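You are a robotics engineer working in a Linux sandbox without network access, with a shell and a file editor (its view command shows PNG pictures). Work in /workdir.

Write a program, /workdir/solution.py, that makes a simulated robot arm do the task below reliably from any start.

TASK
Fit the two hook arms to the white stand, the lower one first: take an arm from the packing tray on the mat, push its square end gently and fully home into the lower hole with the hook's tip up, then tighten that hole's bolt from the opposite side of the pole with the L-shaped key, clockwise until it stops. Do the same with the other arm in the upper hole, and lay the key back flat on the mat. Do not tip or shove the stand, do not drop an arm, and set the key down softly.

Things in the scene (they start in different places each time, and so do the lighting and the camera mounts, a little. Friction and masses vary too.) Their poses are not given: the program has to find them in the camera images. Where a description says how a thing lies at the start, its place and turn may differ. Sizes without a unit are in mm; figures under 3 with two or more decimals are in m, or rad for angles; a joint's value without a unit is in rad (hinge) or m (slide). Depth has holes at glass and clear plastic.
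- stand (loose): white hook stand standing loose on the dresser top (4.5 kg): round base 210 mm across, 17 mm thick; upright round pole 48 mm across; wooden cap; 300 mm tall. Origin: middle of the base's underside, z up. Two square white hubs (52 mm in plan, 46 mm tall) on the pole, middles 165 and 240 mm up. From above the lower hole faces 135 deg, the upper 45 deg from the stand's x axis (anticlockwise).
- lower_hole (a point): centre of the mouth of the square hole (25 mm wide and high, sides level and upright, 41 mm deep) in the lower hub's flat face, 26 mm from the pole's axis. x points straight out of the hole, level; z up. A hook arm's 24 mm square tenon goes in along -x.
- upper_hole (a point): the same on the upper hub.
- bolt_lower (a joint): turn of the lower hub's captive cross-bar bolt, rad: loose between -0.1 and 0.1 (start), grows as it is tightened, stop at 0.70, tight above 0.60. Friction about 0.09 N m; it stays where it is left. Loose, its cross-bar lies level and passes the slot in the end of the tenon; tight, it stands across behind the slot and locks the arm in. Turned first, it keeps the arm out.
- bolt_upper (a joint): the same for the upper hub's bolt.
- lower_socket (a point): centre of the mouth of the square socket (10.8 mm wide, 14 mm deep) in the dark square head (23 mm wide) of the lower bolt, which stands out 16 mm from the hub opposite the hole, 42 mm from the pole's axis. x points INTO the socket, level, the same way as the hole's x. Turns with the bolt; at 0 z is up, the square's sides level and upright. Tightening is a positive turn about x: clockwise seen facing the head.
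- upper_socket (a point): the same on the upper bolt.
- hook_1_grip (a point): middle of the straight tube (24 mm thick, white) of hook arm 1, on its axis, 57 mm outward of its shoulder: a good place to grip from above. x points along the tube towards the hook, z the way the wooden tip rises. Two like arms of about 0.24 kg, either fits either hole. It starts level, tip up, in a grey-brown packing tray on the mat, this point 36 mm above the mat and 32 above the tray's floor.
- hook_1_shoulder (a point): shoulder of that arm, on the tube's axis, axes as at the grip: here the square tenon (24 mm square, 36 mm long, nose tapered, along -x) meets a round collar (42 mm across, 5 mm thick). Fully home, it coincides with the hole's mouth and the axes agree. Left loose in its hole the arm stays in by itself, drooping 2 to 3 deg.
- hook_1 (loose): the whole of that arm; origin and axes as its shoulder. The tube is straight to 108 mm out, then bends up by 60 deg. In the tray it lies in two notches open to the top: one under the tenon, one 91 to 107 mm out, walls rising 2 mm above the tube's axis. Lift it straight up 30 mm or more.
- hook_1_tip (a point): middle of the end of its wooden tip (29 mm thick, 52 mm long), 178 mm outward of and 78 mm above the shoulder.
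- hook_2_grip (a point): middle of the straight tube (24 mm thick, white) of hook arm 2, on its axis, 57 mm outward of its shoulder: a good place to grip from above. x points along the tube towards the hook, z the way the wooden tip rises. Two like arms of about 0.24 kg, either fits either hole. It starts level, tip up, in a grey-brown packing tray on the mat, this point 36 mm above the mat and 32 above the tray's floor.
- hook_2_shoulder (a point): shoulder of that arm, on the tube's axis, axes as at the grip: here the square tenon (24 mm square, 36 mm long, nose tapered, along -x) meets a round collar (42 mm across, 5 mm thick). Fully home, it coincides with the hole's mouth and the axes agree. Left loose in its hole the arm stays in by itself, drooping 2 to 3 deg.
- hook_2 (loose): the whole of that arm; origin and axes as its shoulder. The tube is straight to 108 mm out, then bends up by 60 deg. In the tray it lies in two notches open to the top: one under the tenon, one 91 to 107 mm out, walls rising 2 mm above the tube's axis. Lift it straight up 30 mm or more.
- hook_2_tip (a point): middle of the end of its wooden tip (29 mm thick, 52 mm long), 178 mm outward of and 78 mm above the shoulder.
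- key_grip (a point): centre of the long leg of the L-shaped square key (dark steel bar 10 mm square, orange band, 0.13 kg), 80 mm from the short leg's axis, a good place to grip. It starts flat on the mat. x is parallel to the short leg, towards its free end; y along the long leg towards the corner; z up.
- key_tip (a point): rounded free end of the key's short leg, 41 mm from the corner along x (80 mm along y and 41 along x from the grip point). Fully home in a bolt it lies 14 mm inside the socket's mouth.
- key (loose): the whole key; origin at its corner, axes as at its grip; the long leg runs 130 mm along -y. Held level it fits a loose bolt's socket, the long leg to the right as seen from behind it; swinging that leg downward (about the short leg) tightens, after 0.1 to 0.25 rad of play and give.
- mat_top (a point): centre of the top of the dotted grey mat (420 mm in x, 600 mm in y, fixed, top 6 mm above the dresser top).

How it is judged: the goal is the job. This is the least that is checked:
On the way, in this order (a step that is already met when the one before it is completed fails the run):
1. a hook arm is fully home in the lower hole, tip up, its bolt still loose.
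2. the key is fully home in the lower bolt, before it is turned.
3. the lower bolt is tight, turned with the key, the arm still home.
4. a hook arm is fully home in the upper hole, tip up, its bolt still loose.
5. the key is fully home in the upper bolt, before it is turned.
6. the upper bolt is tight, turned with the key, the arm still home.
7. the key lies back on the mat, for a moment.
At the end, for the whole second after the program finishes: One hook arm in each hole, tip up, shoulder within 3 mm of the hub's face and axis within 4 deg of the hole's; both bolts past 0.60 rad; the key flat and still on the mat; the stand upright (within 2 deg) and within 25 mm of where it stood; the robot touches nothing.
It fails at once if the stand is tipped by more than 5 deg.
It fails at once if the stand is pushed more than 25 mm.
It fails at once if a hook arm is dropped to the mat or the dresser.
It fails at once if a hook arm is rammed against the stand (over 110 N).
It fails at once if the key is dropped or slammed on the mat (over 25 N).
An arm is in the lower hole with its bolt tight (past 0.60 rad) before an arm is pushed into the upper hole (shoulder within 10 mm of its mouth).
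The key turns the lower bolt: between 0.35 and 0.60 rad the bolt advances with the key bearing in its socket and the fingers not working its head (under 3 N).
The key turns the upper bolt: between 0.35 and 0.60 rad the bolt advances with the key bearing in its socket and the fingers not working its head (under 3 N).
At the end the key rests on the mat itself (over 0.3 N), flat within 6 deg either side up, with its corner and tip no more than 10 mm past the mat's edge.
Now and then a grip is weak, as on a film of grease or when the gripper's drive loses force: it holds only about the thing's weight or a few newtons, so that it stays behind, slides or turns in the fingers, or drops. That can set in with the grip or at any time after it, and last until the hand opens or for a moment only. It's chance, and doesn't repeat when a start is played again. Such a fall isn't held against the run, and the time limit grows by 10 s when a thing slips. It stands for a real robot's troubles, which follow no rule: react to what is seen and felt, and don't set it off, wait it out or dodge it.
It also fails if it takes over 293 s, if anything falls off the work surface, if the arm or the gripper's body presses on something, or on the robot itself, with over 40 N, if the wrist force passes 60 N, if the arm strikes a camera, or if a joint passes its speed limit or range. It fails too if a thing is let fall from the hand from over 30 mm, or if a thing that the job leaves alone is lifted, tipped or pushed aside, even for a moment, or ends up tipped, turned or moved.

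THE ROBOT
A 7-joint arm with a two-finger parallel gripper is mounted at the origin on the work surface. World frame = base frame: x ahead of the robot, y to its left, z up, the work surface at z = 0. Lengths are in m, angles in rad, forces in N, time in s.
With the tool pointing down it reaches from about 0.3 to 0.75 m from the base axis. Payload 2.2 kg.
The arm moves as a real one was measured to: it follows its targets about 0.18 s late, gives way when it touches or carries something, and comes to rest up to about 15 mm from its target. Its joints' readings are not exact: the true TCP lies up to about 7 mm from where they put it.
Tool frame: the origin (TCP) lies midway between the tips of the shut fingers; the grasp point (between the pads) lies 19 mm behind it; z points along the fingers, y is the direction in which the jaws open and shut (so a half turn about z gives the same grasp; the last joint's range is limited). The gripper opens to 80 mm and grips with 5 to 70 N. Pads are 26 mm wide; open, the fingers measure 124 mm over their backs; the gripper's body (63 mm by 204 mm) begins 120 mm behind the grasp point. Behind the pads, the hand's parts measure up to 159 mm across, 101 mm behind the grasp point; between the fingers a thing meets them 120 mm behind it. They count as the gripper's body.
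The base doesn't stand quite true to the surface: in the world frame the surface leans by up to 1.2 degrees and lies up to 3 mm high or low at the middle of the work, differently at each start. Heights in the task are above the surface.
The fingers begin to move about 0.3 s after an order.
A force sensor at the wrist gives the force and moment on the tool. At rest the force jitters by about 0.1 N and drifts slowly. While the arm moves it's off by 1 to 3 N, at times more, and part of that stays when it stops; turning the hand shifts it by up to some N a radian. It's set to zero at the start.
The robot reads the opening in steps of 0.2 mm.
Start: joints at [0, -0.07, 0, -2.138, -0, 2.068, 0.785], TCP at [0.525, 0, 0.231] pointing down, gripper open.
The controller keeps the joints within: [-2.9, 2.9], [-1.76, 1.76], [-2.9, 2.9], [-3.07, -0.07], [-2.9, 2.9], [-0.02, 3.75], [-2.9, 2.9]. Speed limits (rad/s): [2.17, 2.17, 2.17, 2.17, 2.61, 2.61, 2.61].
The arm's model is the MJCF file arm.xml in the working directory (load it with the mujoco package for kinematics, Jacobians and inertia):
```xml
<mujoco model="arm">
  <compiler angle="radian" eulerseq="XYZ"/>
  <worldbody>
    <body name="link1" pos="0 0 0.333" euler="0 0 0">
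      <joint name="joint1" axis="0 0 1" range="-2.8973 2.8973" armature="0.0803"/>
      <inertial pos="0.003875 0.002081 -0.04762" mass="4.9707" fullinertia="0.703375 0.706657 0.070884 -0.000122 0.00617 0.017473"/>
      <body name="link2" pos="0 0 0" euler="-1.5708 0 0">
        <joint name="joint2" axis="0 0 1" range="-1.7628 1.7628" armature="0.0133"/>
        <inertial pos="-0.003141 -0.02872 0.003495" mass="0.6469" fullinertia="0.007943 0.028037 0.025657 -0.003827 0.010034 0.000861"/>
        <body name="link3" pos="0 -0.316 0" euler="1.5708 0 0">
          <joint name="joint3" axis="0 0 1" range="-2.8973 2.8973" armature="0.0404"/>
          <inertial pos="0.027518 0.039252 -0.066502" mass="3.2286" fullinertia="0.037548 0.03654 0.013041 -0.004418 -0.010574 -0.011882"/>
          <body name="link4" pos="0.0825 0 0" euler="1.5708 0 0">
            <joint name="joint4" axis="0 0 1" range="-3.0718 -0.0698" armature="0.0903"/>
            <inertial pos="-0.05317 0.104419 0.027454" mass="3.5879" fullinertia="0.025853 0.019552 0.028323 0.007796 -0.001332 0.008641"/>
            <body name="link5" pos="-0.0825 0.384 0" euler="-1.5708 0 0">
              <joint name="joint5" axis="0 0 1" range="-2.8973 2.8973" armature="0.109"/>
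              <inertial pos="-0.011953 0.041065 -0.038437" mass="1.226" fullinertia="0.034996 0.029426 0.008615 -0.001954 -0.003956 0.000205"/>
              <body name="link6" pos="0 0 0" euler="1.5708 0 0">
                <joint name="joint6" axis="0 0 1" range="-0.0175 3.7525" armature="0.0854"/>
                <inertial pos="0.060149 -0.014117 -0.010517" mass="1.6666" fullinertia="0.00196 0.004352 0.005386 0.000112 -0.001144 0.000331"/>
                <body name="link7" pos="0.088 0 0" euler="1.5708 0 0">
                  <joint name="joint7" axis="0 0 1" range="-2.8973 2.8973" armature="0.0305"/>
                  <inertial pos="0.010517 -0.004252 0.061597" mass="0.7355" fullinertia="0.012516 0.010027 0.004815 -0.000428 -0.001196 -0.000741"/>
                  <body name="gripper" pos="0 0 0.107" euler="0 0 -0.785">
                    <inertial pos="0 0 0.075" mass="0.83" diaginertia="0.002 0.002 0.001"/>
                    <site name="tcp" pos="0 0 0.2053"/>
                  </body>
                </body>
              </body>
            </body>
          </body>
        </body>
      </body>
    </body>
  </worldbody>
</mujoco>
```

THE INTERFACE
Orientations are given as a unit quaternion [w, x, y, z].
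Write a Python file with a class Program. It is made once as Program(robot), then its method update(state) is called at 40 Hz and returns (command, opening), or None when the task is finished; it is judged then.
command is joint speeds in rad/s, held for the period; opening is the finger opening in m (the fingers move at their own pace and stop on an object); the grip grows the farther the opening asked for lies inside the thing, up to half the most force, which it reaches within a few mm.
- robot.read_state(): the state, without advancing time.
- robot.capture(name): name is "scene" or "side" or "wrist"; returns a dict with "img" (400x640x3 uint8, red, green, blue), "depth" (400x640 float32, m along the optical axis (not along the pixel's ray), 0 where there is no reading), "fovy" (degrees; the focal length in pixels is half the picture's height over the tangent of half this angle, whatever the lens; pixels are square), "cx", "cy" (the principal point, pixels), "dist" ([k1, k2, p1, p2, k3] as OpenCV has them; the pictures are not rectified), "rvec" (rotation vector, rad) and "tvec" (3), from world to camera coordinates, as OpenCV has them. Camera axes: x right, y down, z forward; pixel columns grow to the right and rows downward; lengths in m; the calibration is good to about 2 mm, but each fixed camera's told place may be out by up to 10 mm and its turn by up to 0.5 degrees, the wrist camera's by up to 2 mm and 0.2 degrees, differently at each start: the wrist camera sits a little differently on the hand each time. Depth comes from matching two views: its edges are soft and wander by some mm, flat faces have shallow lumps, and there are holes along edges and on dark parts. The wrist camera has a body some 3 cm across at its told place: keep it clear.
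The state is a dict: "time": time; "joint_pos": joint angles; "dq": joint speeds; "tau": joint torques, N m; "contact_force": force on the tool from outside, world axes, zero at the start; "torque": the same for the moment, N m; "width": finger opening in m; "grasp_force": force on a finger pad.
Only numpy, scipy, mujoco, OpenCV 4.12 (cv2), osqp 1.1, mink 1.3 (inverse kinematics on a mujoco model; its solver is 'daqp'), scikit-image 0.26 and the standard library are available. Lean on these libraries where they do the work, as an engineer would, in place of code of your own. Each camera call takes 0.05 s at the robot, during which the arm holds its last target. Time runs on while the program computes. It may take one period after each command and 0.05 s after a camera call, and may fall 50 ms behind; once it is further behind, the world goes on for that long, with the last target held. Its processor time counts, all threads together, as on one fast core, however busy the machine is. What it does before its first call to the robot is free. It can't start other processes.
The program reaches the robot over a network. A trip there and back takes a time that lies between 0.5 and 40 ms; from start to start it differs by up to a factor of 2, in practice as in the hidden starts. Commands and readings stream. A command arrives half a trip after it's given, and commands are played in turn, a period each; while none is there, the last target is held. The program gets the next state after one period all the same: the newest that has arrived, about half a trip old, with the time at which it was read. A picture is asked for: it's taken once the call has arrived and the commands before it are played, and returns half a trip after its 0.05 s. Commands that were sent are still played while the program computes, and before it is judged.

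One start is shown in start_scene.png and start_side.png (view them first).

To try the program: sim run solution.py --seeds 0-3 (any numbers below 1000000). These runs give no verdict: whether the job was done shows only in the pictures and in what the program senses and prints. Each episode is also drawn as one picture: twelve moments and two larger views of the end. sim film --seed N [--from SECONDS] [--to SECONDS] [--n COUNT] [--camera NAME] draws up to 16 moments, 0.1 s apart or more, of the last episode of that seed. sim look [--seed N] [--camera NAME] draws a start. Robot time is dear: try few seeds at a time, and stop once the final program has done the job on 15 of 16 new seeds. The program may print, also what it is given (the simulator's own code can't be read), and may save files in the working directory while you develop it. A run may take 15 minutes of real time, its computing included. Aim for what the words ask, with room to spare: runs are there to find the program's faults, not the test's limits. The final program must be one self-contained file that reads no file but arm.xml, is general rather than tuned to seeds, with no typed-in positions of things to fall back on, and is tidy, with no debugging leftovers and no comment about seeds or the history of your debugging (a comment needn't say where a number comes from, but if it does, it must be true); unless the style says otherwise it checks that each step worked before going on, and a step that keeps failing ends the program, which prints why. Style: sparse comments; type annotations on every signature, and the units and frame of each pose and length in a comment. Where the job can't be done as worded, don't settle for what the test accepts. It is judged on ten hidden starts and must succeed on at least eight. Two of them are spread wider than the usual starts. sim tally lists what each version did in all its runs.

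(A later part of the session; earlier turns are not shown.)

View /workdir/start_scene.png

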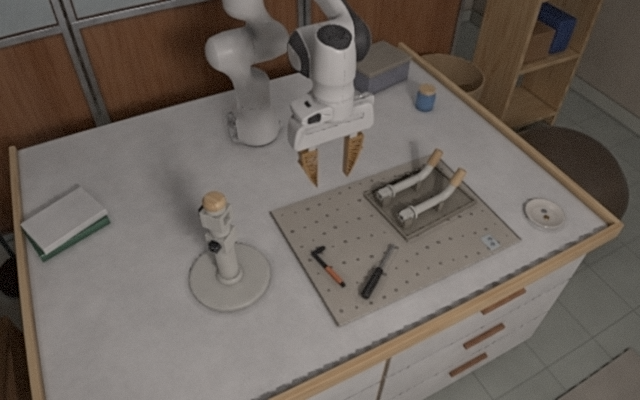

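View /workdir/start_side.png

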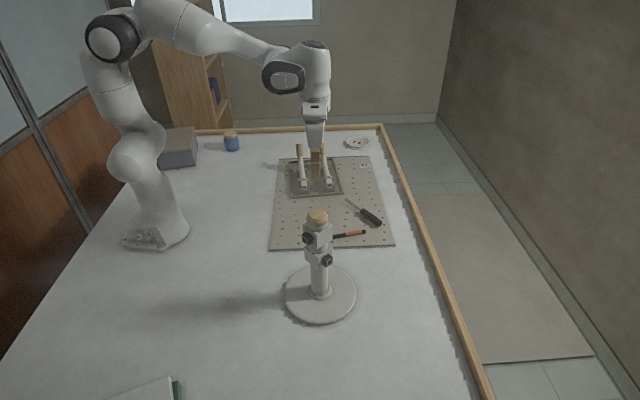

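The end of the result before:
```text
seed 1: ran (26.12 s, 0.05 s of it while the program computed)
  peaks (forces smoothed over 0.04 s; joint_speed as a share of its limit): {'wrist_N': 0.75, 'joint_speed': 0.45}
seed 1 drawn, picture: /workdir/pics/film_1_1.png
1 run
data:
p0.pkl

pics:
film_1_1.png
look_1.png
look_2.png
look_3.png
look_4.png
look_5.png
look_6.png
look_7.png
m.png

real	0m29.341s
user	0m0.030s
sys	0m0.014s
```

```bash
cd /workdir; cat > dev/a0.py <<'E'
import numpy as np, mujoco, pickle, cv2
from scipy.spatial.transform import Rotation as Ro
np.set_printoptions(precision=4,suppress=True,linewidth=200)
m=mujoco.MjModel.from_xml_path('arm.xml'); d=mujoco.MjData(m)
def fk(q):
    d.qpos[:]=q; mujoco.mj_kinematics(m,d); return d.site_xpos[0].copy(), d.site_xmat[0].reshape(3,3).copy()
log,caps=pickle.load(open('data/p0.pkl','rb'))
ims=[]
for c in caps:
    R=cv2.Rodrigues(np.array(c['rvec']))[0]; o=-R.T@c['tvec']; p,Rt=fk(c['st']['joint_pos'])
    print(c['name'],c['fovy'],c['cx'],c['cy'],c['dist'],o,c['st']['time'])
    if c['name']=='wrist': print('   ',Rt.T@(o-p),(Rt.T@R.T).ravel())
    D=c['depth']; dm=cv2.applyColorMap(np.clip(D/(.6 if c['name']=='wrist' else 1.8)*255,0,255).astype('u1'),cv2.COLORMAP_TURBO); dm[D==0]=0
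    ims.append(np.hstack([c['img'][...,::-1],dm]))
cv2.imwrite('pics/a.png',np.vstack(ims[:4]));cv2.imwrite('pics/b.png',np.vstack([ims[i] for i in (4,5,6,9)]))
for i,(st,qt) in enumerate(log):
    if i%12==0: print(f"{st['time']:.3f}",fk(qt)[0],(fk(st['joint_pos'])[0]-fk(qt)[0]).round(4)*1e3,((st['joint_pos']-qt)*1e3).round(1),np.round(st['contact_force'],2),np.round(st['torque'],2),st['width'],round(st['grasp_force'],1))
E
python dev/a0.py
```

View /workdir/pics/a.png

View /workdir/pics/b.png

```text
scene 44.86782309123122 324.91459781657545 201.6190965056441 [-0.1031  0.      0.      0.      0.    ] [ 1.2725 -0.453   1.0042] 0.0583
side 59.35397957407364 321.6200684460365 197.47528360937812 [-0.046  0.     0.     0.     0.   ] [ 0.5234 -0.9337  0.8336] 0.1083
wrist 67.0441784018378 320.87558667918563 199.55975970730805 [-0.0191  0.      0.      0.      0.    ] [0.6073 0.0221 0.417 ] 0.1667
    [ 0.0822 -0.0221 -0.1849] [ 0.0002 -0.9606 -0.278   1.      0.0002  0.0001 -0.     -0.278   0.9606]
wrist 67.0441784018378 320.87558667918563 199.55975970730805 [-0.0191  0.      0.      0.      0.    ] [0.5837 0.0248 0.2875] 11.425
    [ 0.0823 -0.0221 -0.1849] [ 0.0002 -0.9606 -0.278   1.      0.0002  0.      0.     -0.278   0.9606]
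wrist 67.0441784018378 320.87558667918563 199.55975970730805 [-0.0191  0.      0.      0.      0.    ] [0.5192 0.1127 0.384 ] 14.9833
    [ 0.0823 -0.0221 -0.1849] [ 0.0002 -0.9606 -0.278   1.      0.0002  0.0001 -0.     -0.278   0.9606]
wrist 67.0441784018378 320.87558667918563 199.55975970730805 [-0.0191  0.      0.      0.      0.    ] [ 0.5015 -0.1421  0.4034] 18.55
    [ 0.0823 -0.0221 -0.1849] [ 0.0002 -0.9606 -0.2779  1.      0.0002  0.0001 -0.     -0.2779  0.9606]
wrist 67.0441784018378 320.87558667918563 199.55975970730805 [-0.0191  0.      0.      0.      0.    ] [ 0.5291 -0.2447  0.5426] 22.6083
    [ 0.0822 -0.0221 -0.1849] [ 0.0002 -0.9606 -0.278   1.      0.0002  0.      0.     -0.278   0.9606]
scene 44.86782309123122 324.91459781657545 201.6190965056441 [-0.1031  0.      0.      0.      0.    ] [ 1.2725 -0.453   1.0042] 22.6667
side 59.35397957407364 321.6200684460365 197.47528360937812 [-0.046  0.     0.     0.     0.   ] [ 0.5234 -0.9337  0.8336] 22.7167
wrist 67.0441784018378 320.87558667918563 199.55975970730805 [-0.0191  0.      0.      0.      0.    ] [ 0.5291 -0.2447  0.5426] 24.775
    [ 0.0822 -0.0221 -0.1849] [ 0.0002 -0.9606 -0.278   1.      0.0002  0.0001 -0.     -0.278   0.9606]
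0.000 [0.5254 0.     0.232 ] [0. 0. 0.] [0. 0. 0. 0. 0. 0. 0.] [0. 0. 0.] [ 0.   -0.01  0.  ] 0.08046500000000001 0.0
0.467 [0.5254 0.     0.232 ] [-0. -0.  0.] [-0. -0. -0.  0. -0. -0.  0.] [0.   0.2  0.11] [ 0.01  0.   -0.  ] 0.08046500000000001 0.0
0.767 [0.5254 0.     0.232 ] [ 0. -0.  0.] [-0. -0.  0.  0.  0. -0.  0.] [0.13 0.13 0.01] [ 0.01  0.   -0.  ] 0.08004700000000001 0.0
1.067 [0.526 0.    0.232] [-0.6 -0.  -0. ] [-0.  -1.8  0.  -2.1  0.   0.3  0. ] [ 0.04  0.04 -0.05] [ 0. -0. -0.] 0.08004700000000001 0.0
1.367 [0.5282 0.     0.232 ] [-2.8 -0.   0. ] [ 0.  -8.3 -0.  -9.7  0.   1.3 -0. ] [-0.18 -0.06  0.05] [ 0.01 -0.   -0.  ] 0.08004700000000001 0.0
1.667 [0.5311 0.     0.232 ] [-5.7 -0.  -0. ] [ -0.  -17.   -0.  -19.8  -0.    2.8  -0. ] [0.08 0.01 0.02] [ 0.    0.01 -0.  ] 0.08004700000000001 0.0
1.967 [0.5338 0.     0.232 ] [-8.4  0.   0. ] [  0.  -24.9   0.  -29.    0.    4.2   0. ] [-0.14  0.16  0.01] [0.   0.01 0.  ] 0.08004700000000001 0.0
2.267 [0.5353 0.     0.232 ] [-8.3  0.   0.2] [  0.  -25.5   0.  -29.6  -0.    5.    0. ] [0.25 0.01 0.11] [ 0.01  0.   -0.  ] 0.08004700000000001 0.0
2.567 [0.5354 0.     0.232 ] [-7.1 -0.  -0.1] [ -0.  -21.6   0.  -25.8  -0.    5.1   0. ] [-0.19  0.3  -0.35] [0.   0.   0.01] 0.08004700000000001 0.0
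2.867 [0.5354 0.     0.232 ] [-6.9  0.  -0. ] [  0.  -21.3   0.  -25.4   0.    5.   -0. ] [-0.18  0.43 -0.11] [-0.  0. -0.] 0.08004700000000001 0.0
3.167 [0.5354 0.0012 0.232 ] [-6.9 -1.2 -0. ] [ -1.1 -21.3  -1.2 -25.3  -0.1   5.   -2.2] [-0.27  0.1  -0.11] [0.   0.01 0.  ] 0.08004700000000001 0.0
3.467 [0.5354 0.0038 0.232 ] [-6.9 -3.8 -0. ] [ -3.4 -21.3  -3.6 -25.4  -0.2   5.   -6.9] [ 0.01  0.14 -0.09] [ 0.   -0.    0.01] 0.08004700000000001 0.0
3.767 [0.5354 0.0067 0.232 ] [-6.9 -5.2 -0. ] [ -6.  -21.4  -3.6 -25.5  -0.3   5.  -12.3] [ 0.02  0.38 -0.52] [0.   0.01 0.  ] 0.08004700000000001 0.0
4.067 [0.5354 0.0091 0.232 ] [-6.9 -5.2 -0. ] [ -7.4 -21.5  -2.1 -25.5  -0.4   5.1 -16.7] [0.26 0.42 0.02] [-0.  0.  0.] 0.08004700000000001 0.0
4.367 [0.5354 0.01   0.232 ] [-6.9 -4.4  0. ] [ -6.8 -21.6  -1.  -25.5  -0.4   5.1 -18.3] [ 0.11 -0.06  0.26] [0.01 0.01 0.  ] 0.08004700000000001 0.0
4.667 [0.5354 0.01   0.232 ] [-6.9 -4.   0. ] [ -6.5 -21.5  -0.7 -25.5  -0.4   5.1 -18.4] [-0.12 -0.12 -0.14] [-0.    0.02  0.  ] 0.08004700000000001 0.0
4.967 [0.5354 0.01   0.2322] [-6.9 -4.  -0.2] [ -6.5 -21.4  -0.7 -25.9  -0.4   5.6 -18.4] [-0.16  0.04 -0.36] [0. 0. 0.] 0.08004700000000001 0.0
5.267 [0.5354 0.01   0.2339] [-6.6 -4.  -1.5] [ -6.5 -19.9  -0.7 -27.9  -0.5  10.  -18.4] [-0.04  0.27 -0.23] [0.01 0.02 0.  ] 0.08004700000000001 0.0
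5.567 [0.5354 0.01   0.2367] [-5.2 -4.  -2.8] [ -6.5 -17.6  -0.7 -29.2  -0.5  16.9 -18.3] [0.54 0.35 0.3 ] [-0.    0.02  0.01] 0.08004700000000001 0.0
5.867 [0.5354 0.01   0.2396] [-3.4 -4.  -3.5] [ -6.5 -15.3  -0.7 -29.5  -0.5  23.6 -18.3] [0.24 0.08 0.01] [0.   0.02 0.  ] 0.08004700000000001 0.0
6.167 [0.5354 0.01   0.2416] [-2.8 -4.  -3.4] [ -6.5 -13.8  -0.7 -27.2  -0.5  22.9 -18.3] [-0.07 -0.08 -0.18] [0.   0.02 0.01] 0.08004700000000001 0.0
6.467 [0.5354 0.01   0.242 ] [-2.5 -4.  -2.4] [ -6.5 -13.5  -0.7 -24.2  -0.5  19.9 -18.3] [-0.15  0.26 -0.25] [ 0.    0.02 -0.  ] 0.08004700000000001 0.0
6.767 [0.5354 0.01   0.242 ] [-2.5 -4.  -2.3] [ -6.5 -13.5  -0.7 -23.9  -0.5  19.5 -18.3] [-0.07  0.08 -0.02] [-0.    0.03  0.  ] 0.08004700000000001 0.0
7.067 [0.5348 0.0094 0.2414] [-1.9 -3.4 -1.7] [ -5.9 -12.1  -0.1 -20.7  -0.5  17.6 -17.2] [-0.06  0.24 -0.24] [ 0.    0.02 -0.  ] 0.08004700000000001 0.0
7.367 [0.5326 0.0072 0.2392] [ 0.3 -1.1  0.5] [ -4.   -7.2   2.1  -9.1  -0.4  10.8 -13.2] [-0.22  0.14 -0.03] [-0.    0.03 -0.  ] 0.08004700000000001 0.0
7.667 [0.5296 0.0043 0.2362] [3.2 1.8 3.5] [-1.5 -0.8  4.9  6.1 -0.3  1.8 -7.8] [-0.1   0.01 -0.13] [-0.    0.02  0.  ] 0.08004700000000001 0.0
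7.967 [0.5269 0.0016 0.2336] [5.2 3.6 5.5] [ 0.9  5.   5.9 18.5 -0.1 -6.3 -2.9] [0.44 0.24 0.19] [0.01 0.02 0.01] 0.08004700000000001 0.0
8.267 [0.5254 0.0001 0.2321] [4.  3.1 3.9] [  2.2   8.1   3.7  19.6   0.  -10.8  -0.2] [-0.14  0.15 -0.15] [ 0.    0.01 -0.  ] 0.08004700000000001 0.0
8.567 [0.5254 0.     0.232 ] [3.  2.4 2.7] [  1.9   8.2   2.6  17.2  -0.  -11.    0. ] [-0.1   0.12 -0.04] [-0. -0. -0.] 0.08004700000000001 0.0
8.867 [0.5254 0.     0.2319] [3.  2.4 2.8] [  1.9   8.2   2.6  17.4  -0.  -11.3  -0. ] [-0.11  0.13  0.23] [ 0. -0. -0.] 0.08004700000000001 0.0
9.167 [0.5223 0.     0.2161] [ 4.2  2.4 16.5] [  1.9   2.6   2.6  48.4   0.  -52.1   0. ] [ 0.04 -0.07  0.38] [ 0.   -0.02 -0.  ] 0.08004700000000001 0.0
9.467 [0.5158 0.     0.1823] [ 5.   2.4 30.2] [  1.9 -12.6   2.7  70.    0.  -91.6  -0. ] [-0.43  0.76  0.24] [-0.   -0.01 -0.  ] 0.08004700000000001 0.0
9.767 [0.5083 0.     0.1433] [ 5.6  2.3 31.5] [  1.9 -21.6   2.6  66.5  -0.  -98.8   0. ] [0.38 0.09 1.1 ] [-0.01 -0.02 -0.01] 0.08004700000000001 0.0
10.067 [0.5022 0.     0.1117] [ 4.1  2.3 24.4] [  1.9 -23.    2.7  47.6  -0.  -82.2   0. ] [ 0.99  0.21 -0.08] [ 0.   -0.01 -0.01] 0.08004700000000001 0.0
10.367 [ 0.5 -0.   0.1] [0.7 2.3 9.1] [  1.9  -7.5   2.7  22.   -0.  -41.3   0. ] [ 0.19 -0.25  0.08] [ 0.01 -0.01  0.  ] 0.08004700000000001 0.0
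10.667 [ 0.5 -0.   0.1] [-0.3  2.3  3.3] [  1.9   0.2   2.7  13.6  -0.  -24.3   0. ] [-0.03  0.25  0.22] [-0.   -0.02 -0.  ] 0.08004700000000001 0.0
10.967 [ 0.5 -0.   0.1] [-0.1  2.3  3.3] [  1.9   0.2   2.6  13.6  -0.  -23.8   0. ] [0.18 0.17 0.08] [ 0.   -0.02  0.01] 0.08004700000000001 0.0
11.267 [ 0.5 -0.   0.1] [-0.1  2.3  3.3] [  1.9   0.2   2.6  13.6  -0.  -23.8   0. ] [ 0.18  0.17 -0.07] [ 0.01 -0.02  0.01] 0.08004700000000001 0.0
11.625 [0.5    0.0046 0.1023] [-0.1 -2.3  1. ] [ -3.6   4.5  -1.   12.    0.3 -17.9 -45.2] [ 0.15  0.1  -0.05] [ 0.   -0.01  0.02] 0.08004700000000001 0.0
11.925 [0.5    0.0228 0.1114] [ -0.1 -17.9  -8. ] [ -22.7   20.3  -13.4    3.8    1.1    6.  -157. ] [ 0.36 -0.54  0.7 ] [-0.06 -0.01 -0.  ] 0.08004700000000001 0.0
12.225 [0.5    0.051  0.1255] [  1.3 -23.9 -16.3] [ -28.6   27.8  -19.6  -14.6    1.2   42.2 -230.3] [-0.4   0.6   1.27] [ 0.   -0.03  0.  ] 0.08004700000000001 0.0
12.525 [0.5    0.0851 0.1425] [  0.4 -26.8 -17.9] [ -28.9   18.   -24.2  -32.1    0.1   53.4 -270.8] [-1.16 -0.35  1.01] [ 0.02 -0.01 -0.  ] 0.08004700000000001 0.0
12.825 [0.5    0.1209 0.1604] [  0.1 -27.8 -17.9] [ -27.5    8.3  -25.7  -42.8   -1.2   54.9 -281. ] [-0.98 -0.38  0.65] [ 0.05 -0.03 -0.02] 0.08004700000000001 0.0
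13.125 [0.5    0.1543 0.1771] [ -0.  -26.  -16.9] [ -24.5   -0.1  -23.   -48.8   -1.3   52.5 -261.2] [-0.58  1.5   1.14] [ 0.07 -0.05 -0.03] 0.08004700000000001 0.0
13.425 [0.5    0.1811 0.1905] [ -0.6 -21.4 -13.6] [ -20.4   -8.5  -17.2  -49.    -0.1   45.1 -212.5] [-1.19 -0.69 -0.78] [ 0.08 -0.07 -0.03] 0.08004700000000001 0.0
13.725 [0.5    0.1972 0.1986] [ -1.8 -14.4  -7.8] [ -14.3  -16.2   -9.5  -42.1    1.4   32.5 -134.6] [-1.42 -0.13 -0.55] [ 0.08 -0.08 -0.03] 0.08004700000000001 0.0
14.025 [0.5 0.2 0.2] [-2.6 -6.1 -1.8] [ -6.8 -17.7  -1.8 -27.7   1.8  17.7 -41.7] [-1.64  0.09 -0.2 ] [ 0.1  -0.07 -0.04] 0.08004700000000001 0.0
14.325 [0.5 0.2 0.2] [-2.7 -5.5 -1.1] [ -6.3 -17.7  -1.2 -25.9   1.7  15.5 -23.2] [-1.61  0.3   0.08] [ 0.04 -0.09 -0.03] 0.08004700000000001 0.0
14.625 [0.5 0.2 0.2] [-2.7 -5.5 -1.1] [ -6.2 -17.7  -1.2 -25.8   1.7  15.4 -21.6] [-1.64  0.25 -0.15] [ 0.05 -0.08 -0.03] 0.08004700000000001 0.0
14.925 [0.5    0.1999 0.2   ] [-2.7 -5.4 -1.1] [ -6.2 -17.5  -1.1 -25.7   1.7  15.4 -21.1] [-1.62  0.11 -0.04] [ 0.06 -0.09 -0.03] 0.08004700000000001 0.0
15.283 [0.4963 0.1861 0.2009] [ 0.7  8.3 -2.1] [ 4.7  8.3 10.6  2.6 -3.8 11.3 40.7] [-1.74  0.39 -0.34] [ 0.07 -0.09 -0.03] 0.08004700000000001 0.0
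15.583 [0.4875 0.1531 0.2031] [10.9 29.6 -4.6] [ 21.7  64.8  28.   63.7 -13.2  -1.5 141.4] [-2.11  0.49 -0.65] [ 0.15 -0.12 -0.03] 0.08004700000000001 0.0
15.883 [0.4752 0.1072 0.2062] [19.5 35.7 -5.2] [ 23.1  93.6  40.6  93.  -16.3  -7.  187.3] [-1.68  0.34 -0.07] [ 0.1  -0.12 -0.03] 0.08004700000000001 0.0
16.183 [0.4612 0.0545 0.2097] [21.  38.  -4.2] [ 23.2  91.   52.4  87.7  -5.1  -4.8 207.5] [-2.83  1.55  0.17] [ 0.09 -0.09 -0.03] 0.08004700000000001 0.0
16.483 [0.447  0.0013 0.2132] [20.1 38.8 -3.7] [ 21.6  78.5  58.   70.3  20.   -0.5 201.8] [-2.39 -0.24 -0.55] [ 0.05 -0.09 -0.02] 0.08004700000000001 0.0
16.783 [ 0.4343 -0.0462  0.2164] [18.2 34.5 -3.2] [ 18.3  61.5  55.3  50.5  32.2   2.3 178.6] [-1.38  0.76 -0.39] [ 0.03 -0.07 -0.01] 0.08004700000000001 0.0
17.083 [ 0.4249 -0.0818  0.2188] [15.2 25.2 -2.4] [ 13.1  45.6  43.5  34.8  29.3   2.9 138.9] [-1.4  -0.68 -0.97] [ 0.01 -0.04 -0.02] 0.08004700000000001 0.0
17.383 [ 0.4202 -0.0992  0.2199] [11.3 12.4 -1.5] [ 6.  34.9 22.7 27.2 21.6  1.4 78.8] [-1.36 -0.78 -1.4 ] [-0.01 -0.04 -0.01] 0.08004700000000001 0.0
17.683 [ 0.42 -0.1   0.22] [ 8.7  3.4 -0.9] [ 1.6 30.3  6.2 25.6 16.  -0.1 30. ] [-1.24 -0.15 -0.06] [ 0.01 -0.04 -0.01] 0.08004700000000001 0.0
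17.983 [ 0.42 -0.1   0.22] [ 8.5  3.4 -1.1] [ 1.6 30.2  6.2 25.2 16.  -0.1 25.3] [-0.8   0.14 -0.12] [ 0.04 -0.04 -0.01] 0.08004700000000001 0.0
18.283 [ 0.42 -0.1   0.22] [ 8.5  3.4 -1.1] [ 1.6 30.2  6.2 25.2 16.  -0.1 24.9] [-0.78 -0.01  0.26] [ 0.04 -0.05 -0.02] 0.08004700000000001 0.0
18.650 [ 0.4206 -0.1     0.2228] [ 7.9  3.4 -3.8] [-0.9 31.5  7.8 18.8 16.5  7.4 39.4] [-0.83  0.13 -0.09] [ 0.03 -0.05 -0.02] 0.08004700000000001 0.0
18.950 [ 0.4258 -0.1     0.2474] [  0.7   3.4 -24.7] [-24.   30.   21.5 -39.6  18.1  63.1 122.9] [-0.47  0.02 -1.08] [ 0.05 -0.03 -0.03] 0.08004700000000001 0.0
19.250 [ 0.4342 -0.1     0.2865] [ -4.9   3.6 -35.1] [-47.5   8.1  37.5 -87.9  18.   94.  178.9] [ 0.74 -0.74  0.32] [ 0.03 -0.01 -0.02] 0.08004700000000001 0.0
19.550 [ 0.4429 -0.1     0.3268] [ -5.1   4.4 -33.3] [-49.8  -9.8  39.4 -99.6  16.4  92.5 185.9] [-0.38 -0.59 -0.93] [ 0.02 -0.01 -0.  ] 0.08004700000000001 0.0
19.850 [ 0.4489 -0.1     0.3547] [ -4.9   5.4 -21.6] [-40.2 -25.2  33.5 -84.   14.9  67.9 137.5] [-0.25 -0.2  -0.28] [-0.01  0.01  0.01] 0.08004700000000001 0.0
20.150 [ 0.45   -0.1033  0.36  ] [-3.5  9.1 -3.5] [-21.2 -29.6  27.  -41.8  15.4  26.9  54.4] [-0.58  0.29  0.82] [-0.02  0.03  0.01] 0.08004700000000001 0.0
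20.450 [ 0.45   -0.1332  0.36  ] [-2.3 29.6 -2.5] [ -0.4 -38.3  48.  -49.2  17.5  20.9  74.5] [ 0.91  1.1  -1.27] [0.04 0.03 0.  ] 0.08004700000000001 0.0
20.750 [ 0.45   -0.1808  0.36  ] [-2.3 42.2 -2.9] [ 20.9 -58.9  52.3 -69.4   9.3  20.5 102.2] [-0.09  0.51 -0.85] [0.01 0.03 0.  ] 0.08004700000000001 0.0
21.050 [ 0.45   -0.2297  0.36  ] [-3.3 41.2 -2.7] [ 21.4 -75.9  49.8 -84.2  -3.8  21.5 105.9] [ 0.17  0.11 -0.05] [-0.03  0.03  0.  ] 0.08004700000000001 0.0
21.350 [ 0.45   -0.2636  0.36  ] [-4.4 26.8 -2.9] [ 17.1 -70.   34.1 -77.6 -22.4  24.1  86.5] [-0.61 -0.05 -0.14] [-0.04  0.04  0.  ] 0.08004700000000001 0.0
21.650 [ 0.45 -0.27  0.36] [-4.   4.3 -3.1] [  7.  -35.1   9.1 -43.9 -27.   24.8  45.9] [ 0.24 -0.07  0.13] [-0.07  0.02  0.01] 0.08004700000000001 0.0
21.950 [ 0.45 -0.27  0.36] [-2.6  1.3 -2.7] [  6.3 -24.7   6.8 -33.  -27.   22.3  39.1] [ 0.22  0.37 -0.02] [0.04 0.   0.  ] 0.08004700000000001 0.0
22.250 [ 0.45 -0.27  0.36] [-2.6  1.2 -2.3] [  6.2 -24.6   6.7 -32.  -27.   21.3  38.6] [ 0.1   0.26 -0.01] [0.02 0.02 0.01] 0.08004700000000001 0.0
22.550 [ 0.45 -0.27  0.36] [-2.6  1.3 -2.3] [  6.2 -24.6   6.8 -32.  -27.   21.3  38.6] [-0.02  0.18  0.1 ] [0.03 0.02 0.01] 0.08004700000000001 0.0
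23.017 [ 0.45 -0.27  0.36] [-2.6  1.3 -2.3] [  6.3 -24.6   6.8 -32.  -27.1  21.3  38.6] [0.09 0.32 0.05] [0.04 0.01 0.  ] 0.08004700000000001 0.0
23.317 [ 0.45 -0.27  0.36] [-2.7  1.3 -2.3] [  6.2 -24.6   6.7 -32.  -27.   21.3  38.6] [-0.05  0.1  -0.08] [0.02 0.03 0.  ] 0.055176 0.0
23.617 [ 0.45 -0.27  0.36] [-2.6  1.3 -2.3] [  6.2 -24.6   6.8 -32.  -27.1  21.3  38.5] [0.04 0.15 0.21] [0.02 0.01 0.01] 0.02508 0.0
23.917 [ 0.45 -0.27  0.36] [-2.7  1.3 -2.3] [  6.2 -24.6   6.7 -32.  -27.   21.3  38.6] [-0.03  0.09  0.07] [0.02 0.01 0.  ] 0.0006270000000000001 0.0
24.217 [ 0.45 -0.27  0.36] [-2.6  1.3 -2.3] [  6.2 -24.6   6.8 -32.  -27.   21.3  38.5] [-0.02  0.44  0.09] [0.03 0.01 0.  ] 0.000418 0.0
24.517 [ 0.45 -0.27  0.36] [-2.6  1.3 -2.3] [  6.2 -24.6   6.8 -32.  -27.   21.3  38.5] [-0.    0.41 -0.02] [0.02 0.02 0.01] 0.000418 0.0
```

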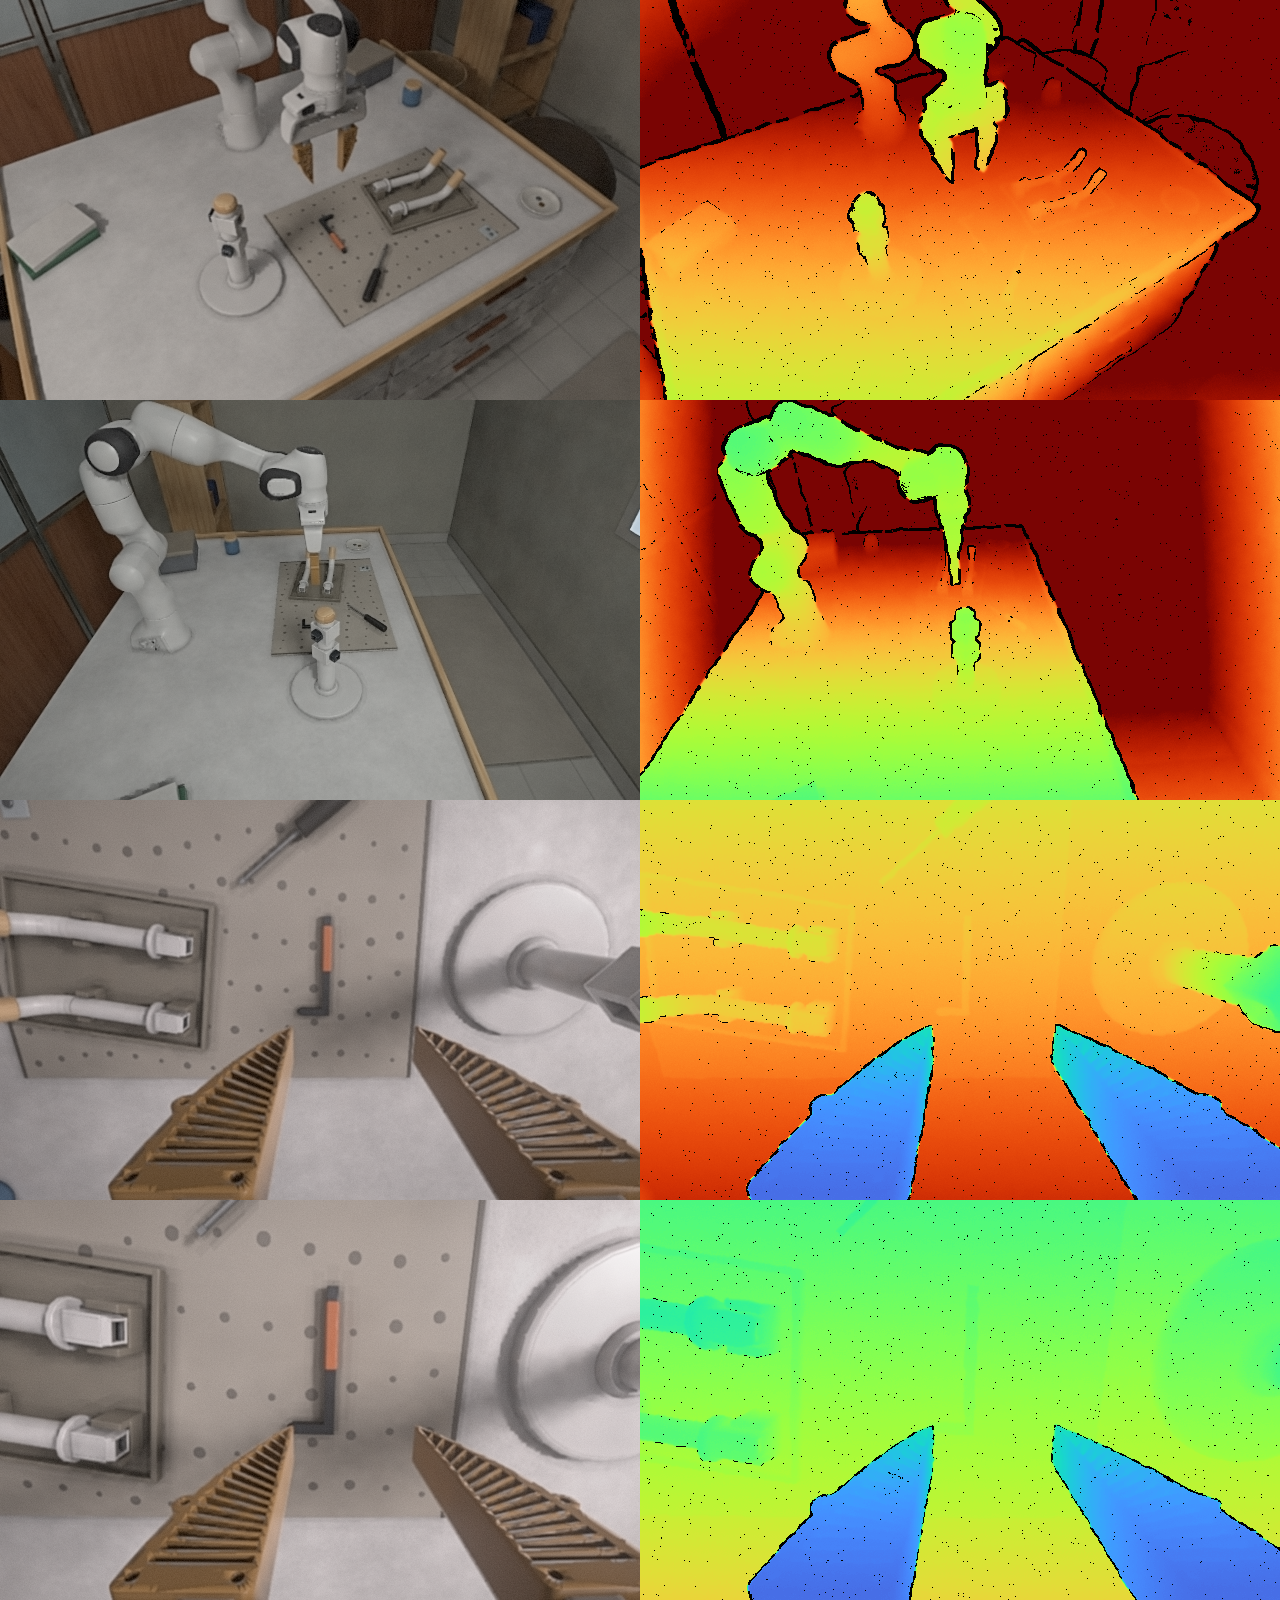

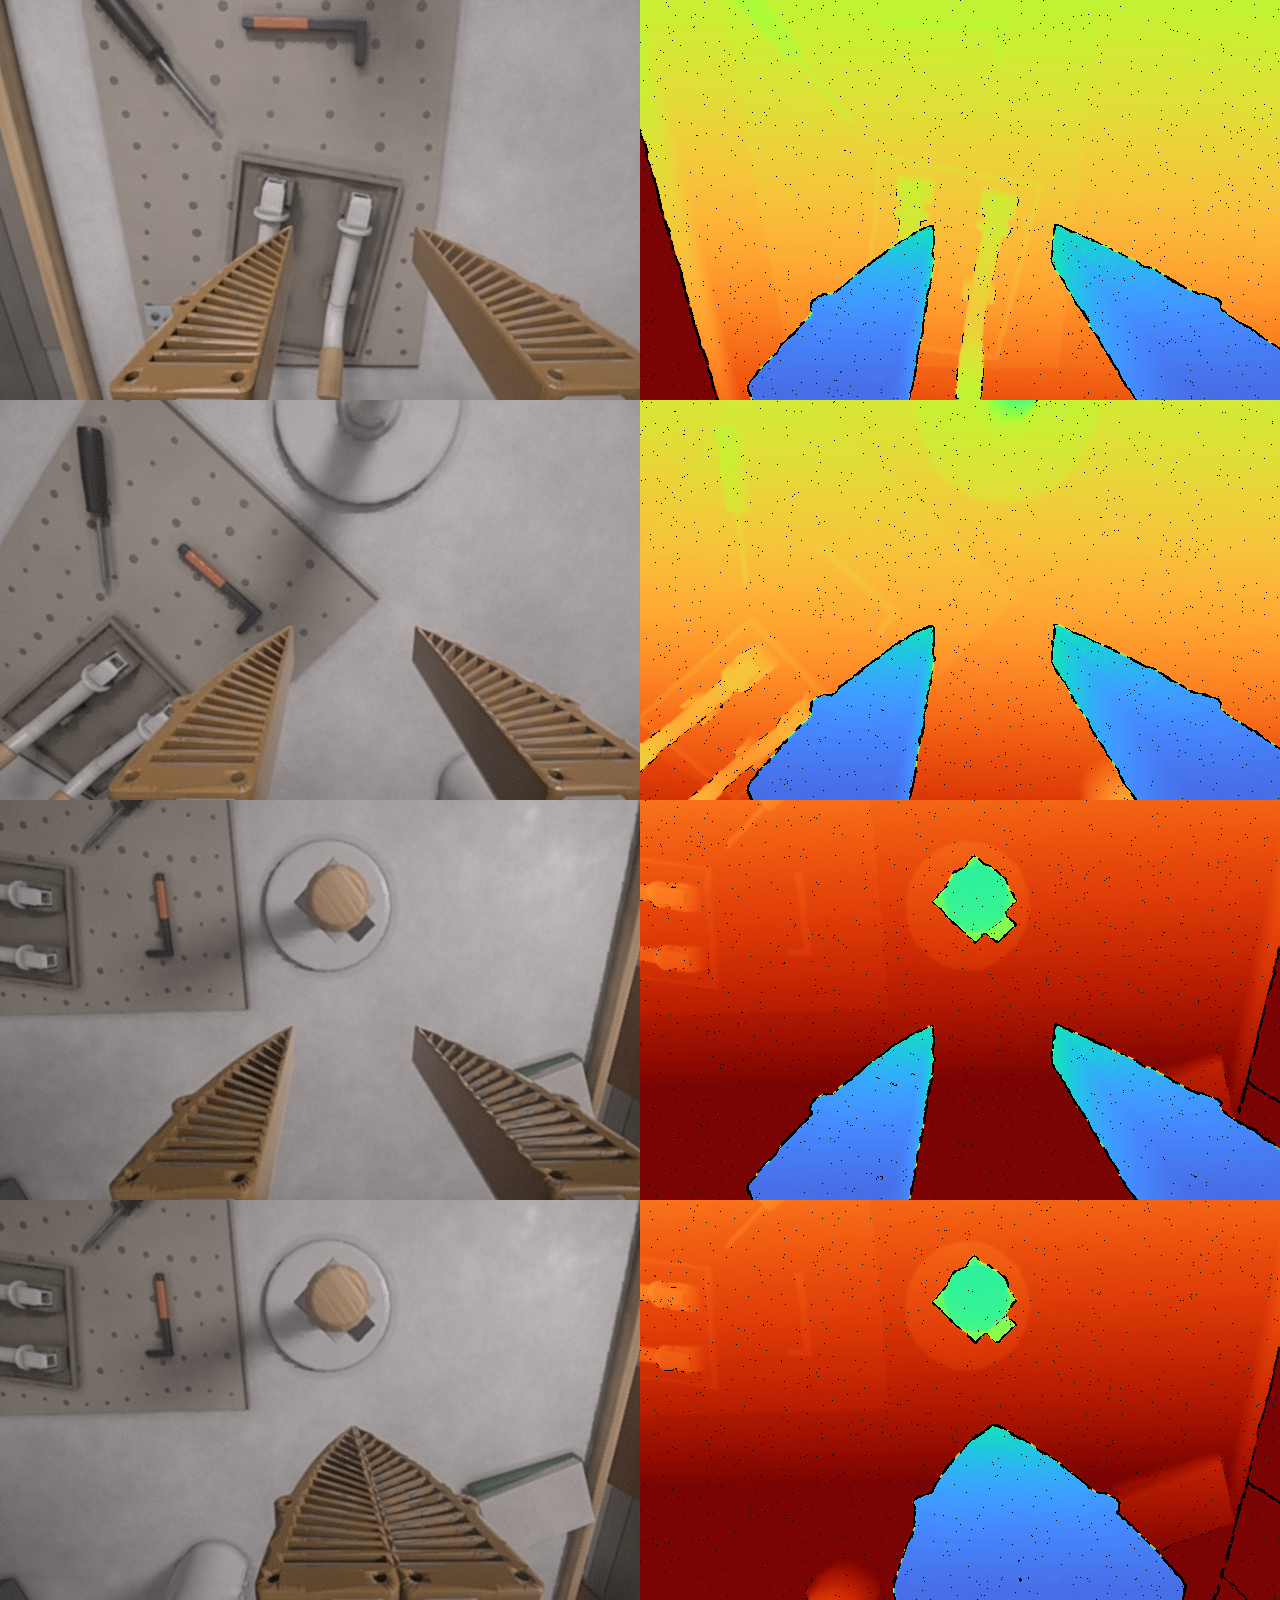

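```bash
cd /workdir; cat > dev/p1.py <<'E'
import pickle,time
class Program:
    def __init__(s,r):
        c={n:r.capture(n) for n in ('scene','side','wrist')}
        n=int(abs(c['scene']['tvec'][0])*1e7)
        pickle.dump(c,open(f'data/start_{n}.pkl','wb')); print(n)
    def update(s,st): return None
E
time sim run dev/p1.py --seeds 0-13 | grep -v -e peaks -e drawn
cat > dev/a1.py <<'E'
import numpy as np, mujoco, pickle, cv2,glob
np.set_printoptions(precision=3,suppress=True,linewidth=200)
for f in sorted(glob.glob('data/start_*')):
    C=pickle.load(open(f,'rb')); c=C['side']
    F=200/np.tan(np.radians(c['fovy']/2)); K=np.array([[F,0,c['cx']],[0,F,c['cy']],[0,0,1]])
    uv=np.mgrid[:400,:640][::-1].reshape(2,-1).T.astype('f4'); n=cv2.undistortPoints(uv[:,None],K,np.array(c['dist']))[:,0]
    R=cv2.Rodrigues(np.array(c['rvec']))[0]; P=(np.c_[n,np.ones(len(n))]*c['depth'].reshape(-1,1)-c['tvec'])@R
    m=(P[:,2]>.27)&(P[:,2]<.33)&(P[:,1]<-.12)&(P[:,0]>.3)&(P[:,0]<.8)
    w=C['wrist'];Rw=cv2.Rodrigues(np.array(w['rvec']))[0]
    print(f,np.median(P[m],0),-Rw.T@w['tvec'],Rw[2],w['fovy'],w['dist'][0])
m=mujoco.MjModel.from_xml_path('arm.xml'); d=mujoco.MjData(m)
log,caps=pickle.load(open('data/p0.pkl','rb'))
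for lag in (1,2,3,4):
  A=[];b=[]
  for i in range(5,len(log)):
    st=log[i][0]; qt=log[i-lag][1]
    if st['time']-log[i-5][0]['time']>.14: continue
    d.qpos[:]=st['joint_pos']; d.qvel[:]=0; mujoco.mj_forward(m,d); J=np.zeros((6,7)); mujoco.mj_jacSite(m,d,J[:3],J[3:],0)
    J[:3]+=np.cross(J[3:].T,-.2053*d.site_xmat[0].reshape(3,3)[:,2]).T
    e=qt-st['joint_pos']; v=np.array(st['dq'])
    A.append(np.c_[np.diag(e),J[:3].T@J[:3]@e,J[3:].T@J[3:]@e,-np.diag(v),-J[:3].T@J[:3]@v,-J[3:].T@J[3:]@v,np.eye(7)]); b.append(st['tau']-d.qfrc_bias)
    if lag==1 and i%30==0: print(round(st['time'],2),b[-1],v)
  A=np.vstack(A);b=np.hstack(b);x=np.linalg.lstsq(A,b,rcond=None)[0];print(lag,x,(A@x-b).reshape(-1,7).std(0))
E
python dev/a1.py
```

```text
seed 0: ran (1.46 s)
  printed:
    2542968
seed 1: ran (1.47 s)
  printed:
    2740720
seed 2: ran (1.46 s)
  printed:
    2470394
seed 3: ran (1.46 s)
  printed:
    2441458
seed 4: ran (1.46 s)
  printed:
    2533907
seed 5: ran (1.46 s)
  printed:
    2532805
seed 6: ran (1.46 s)
  printed:
    2671028
seed 7: ran (1.46 s)
  printed:
    2615311
seed 8: ran (1.46 s)
  printed:
    2286610
seed 9: ran (1.46 s)
  printed:
    2754759
seed 10: ran (1.46 s)
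  printed:
    2882681
seed 11: ran (1.46 s)
  printed:
    2280384
seed 12: ran (1.46 s)
  printed:
    2359695
seed 13: ran (1.47 s)
  printed:
    2466233
14 run
data/start_2280384.pkl [ 0.452 -0.334  0.295] [0.607 0.022 0.417] [-0.276 -0.    -0.961] 67.0441784018378 -0.01909421860477048
data/start_2286610.pkl [ 0.472 -0.293  0.293] [0.607 0.022 0.417] [-0.276 -0.    -0.961] 67.0441784018378 -0.01909421860477048
data/start_2359695.pkl [ 0.553 -0.304  0.297] [0.607 0.022 0.417] [-0.276 -0.    -0.961] 67.0441784018378 -0.01909421860477048
data/start_2441458.pkl [ 0.542 -0.291  0.286] [0.607 0.022 0.417] [-0.276 -0.    -0.961] 67.0441784018378 -0.01909421860477048
data/start_2466233.pkl [ 0.529 -0.328  0.296] [0.607 0.022 0.417] [-0.276 -0.    -0.961] 67.0441784018378 -0.01909421860477048
data/start_2470394.pkl [ 0.568 -0.266  0.291] [0.607 0.022 0.417] [-0.276 -0.    -0.961] 67.0441784018378 -0.01909421860477048
data/start_2532805.pkl [ 0.596 -0.278  0.292] [0.607 0.022 0.417] [-0.276 -0.    -0.961] 67.0441784018378 -0.01909421860477048
data/start_2533907.pkl [ 0.576 -0.3    0.294] [0.607 0.022 0.417] [-0.276 -0.    -0.961] 67.0441784018378 -0.01909421860477048
data/start_2542968.pkl [ 0.539 -0.337  0.29 ] [0.607 0.022 0.417] [-0.276 -0.    -0.961] 67.0441784018378 -0.01909421860477048
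data/start_2615311.pkl [ 0.48  -0.27   0.291] [0.607 0.022 0.417] [-0.276 -0.    -0.961] 67.0441784018378 -0.01909421860477048
data/start_2671028.pkl [ 0.534 -0.295  0.293] [0.607 0.022 0.417] [-0.276 -0.    -0.961] 67.0441784018378 -0.01909421860477048
data/start_2740720.pkl [ 0.541 -0.274  0.287] [0.607 0.022 0.417] [-0.276 -0.    -0.961] 67.0441784018378 -0.01909421860477048
data/start_2754759.pkl [ 0.515 -0.354  0.293] [0.607 0.022 0.417] [-0.276 -0.    -0.961] 67.0441784018378 -0.01909421860477048
data/start_2882681.pkl [ 0.517 -0.335  0.296] [0.607 0.022 0.417] [-0.276 -0.    -0.961] 67.0441784018378 -0.01909421860477048
0.92 [ 0.008  0.832  0.006 -0.147  0.011 -0.029  0.117] [-0.001  0.001 -0.001  0.002  0.001 -0.001 -0.001]
1.67 [0.006 1.444 0.004 0.728 0.013 0.125 0.131] [-0.     0.001  0.002  0.001  0.001  0.     0.001]
2.42 [0.013 1.716 0.011 1.121 0.005 0.159 0.122] [-0.     0.015  0.001  0.014 -0.003  0.002  0.001]
3.17 [0.177 1.756 0.166 1.13  0.019 0.134 0.139] [-0.002  0.    -0.001  0.004 -0.002  0.002 -0.001]
3.92 [0.903 1.764 0.656 1.14  0.146 0.139 0.359] [0.002 0.001 0.015 0.001 0.001 0.001 0.002]
4.67 [0.884 1.776 0.669 1.146 0.186 0.137 0.468] [-0.001 -0.003 -0.     0.001 -0.001  0.004  0.002]
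5.42 [ 0.891  1.562  0.667  1.149  0.192 -0.069  0.476] [-0.001  0.002 -0.     0.011 -0.001  0.     0.   ]
6.17 [ 0.89   1.108  0.678  1.108  0.188 -0.385  0.478] [ 0.002  0.003 -0.004  0.02   0.001 -0.019  0.001]
6.92 [ 0.899  1.088  0.66   1.128  0.201 -0.378  0.48 ] [-0.002 -0.     0.001 -0.003  0.002  0.002 -0.   ]
7.67 [-0.268  1.577 -0.559 -0.817  0.083 -0.387  0.388] [ 0.001  0.001  0.002  0.001 -0.    -0.001 -0.001]
8.42 [-0.621  0.964 -0.69  -1.264 -0.013  0.046  0.199] [ 0.     0.002 -0.006 -0.008  0.     0.     0.001]
9.17 [-0.655  1.795 -0.712 -1.893 -0.007  0.529  0.179] [-0.001 -0.001 -0.002 -0.066 -0.002  0.028  0.   ]
9.92 [-0.611  1.511 -0.675 -1.01   0.027  0.534  0.194] [ 0.002  0.12  -0.002 -0.227 -0.001  0.344  0.001]
10.67 [-0.594  1.246 -0.643 -1.068  0.05   0.508  0.204] [ 0.     0.    -0.    -0.    -0.003  0.005  0.002]
12.22 [ 1.045 -0.968  0.842  1.371  0.204 -0.428  0.526] [ 0.102 -0.081  0.086  0.006 -0.001 -0.052  0.861]
12.97 [ 0.798 -0.536  0.582  1.203  0.346 -0.276  0.478] [ 0.104 -0.018  0.121  0.151 -0.    -0.173  1.15 ]
13.72 [ 0.556  0.93   0.34   1.076  0.189 -0.247  0.464] [ 0.052 -0.002  0.054  0.102  0.001 -0.097  0.614]
14.47 [ 0.665  1.357  0.463  1.234  0.131 -0.237  0.528] [ 0.002 -0.002  0.     0.     0.002  0.002  0.005]
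15.28 [-0.542  0.687 -0.812  0.581 -0.02  -0.245 -0.084] [-0.001  0.001  0.001 -0.001 -0.    -0.015 -0.   ]
16.03 [-0.713 -0.814 -0.775 -1.222  0.324 -0.254 -0.543] [-0.102 -0.252 -0.197 -0.246 -0.001 -0.01  -0.716]
16.78 [-0.32  -0.596 -0.428 -1.198 -0.9   -0.281 -0.506] [-0.097 -0.151 -0.258 -0.113 -0.095 -0.028 -0.725]
17.53 [-0.054 -0.62  -0.147 -1.301 -0.885 -0.303 -0.49 ] [-0.017 -0.017 -0.062 -0.005 -0.018 -0.006 -0.171]
18.28 [-0.287 -0.731 -0.509 -1.228 -0.904 -0.295 -0.527] [ 0.001  0.001  0.     0.001  0.003 -0.     0.   ]
19.1 [ 1.157 -1.152 -0.723  1.949 -0.865 -0.297 -0.539] [ 0.048 -0.082 -0.017  0.192 -0.015 -0.252 -0.521]
19.85 [ 0.879  1.299 -0.92   0.651 -0.886 -0.399 -0.466] [ 0.106  0.002 -0.063  0.295  0.    -0.266 -0.577]
20.6 [-1.072  1.54  -1.293  1.267 -0.904 -0.274 -0.553] [-0.013  0.075 -0.213  0.09  -0.037  0.    -0.223]
21.35 [-0.034  1.523 -0.115  1.006  0.47  -0.273 -0.524] [-0.074  0.198 -0.173  0.194  0.002  0.    -0.267]
22.1 [-0.264  1.494 -0.408  1.077  1.023 -0.426 -0.531] [ 0.    -0.002  0.001  0.004 -0.    -0.005 -0.   ]
23.02 [-0.275  1.485 -0.424  1.106  1.029 -0.42  -0.533] [-0.001  0.     0.    -0.001 -0.    -0.    -0.002]
23.77 [-0.259  1.499 -0.413  1.101  1.038 -0.434 -0.539] [-0.    -0.003  0.002 -0.001  0.    -0.001 -0.004]
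24.52 [-0.269  1.485 -0.413  1.109  1.029 -0.422 -0.542] [-0.001 -0.002  0.     0.    -0.     0.     0.   ]
1 [ 42.645  30.646  43.944  29.151  35.546  20.774   9.553 287.454  11.921  10.328   7.513   9.611   8.301   4.809   3.101   1.958  39.258   2.295   0.06    0.794   0.018  -0.112   0.009  -0.036
   0.11 ] [0.173 0.148 0.151 0.182 0.064 0.057 0.115]
2 [ 39.637  30.425  45.861  27.851  34.648  21.676   9.163 333.268  14.847   8.121   7.2     8.447   7.523   4.645   2.847   1.724  40.47    2.53    0.049   0.798   0.018  -0.117   0.009  -0.036
   0.119] [0.125 0.101 0.114 0.12  0.04  0.035 0.069]
3 [ 35.382  30.292  47.053  26.383  33.868  22.293   8.43  372.968  17.391   5.738   6.817   7.032   6.694   4.419   2.482   1.437  38.67    2.555   0.042   0.801   0.018  -0.118   0.008  -0.037
   0.124] [0.095 0.058 0.104 0.061 0.027 0.023 0.029]
4 [ 30.57   30.336  47.668  24.951  33.332  22.672   7.541 402.153  19.244   3.47    6.348   5.503   5.854   4.061   2.035   1.144  33.674   2.356   0.038   0.802   0.017  -0.114   0.007  -0.038
   0.126] [0.101 0.046 0.125 0.05  0.037 0.025 0.031]

real	0m16.208s
user	0m0.039s
sys	0m0.004s
```

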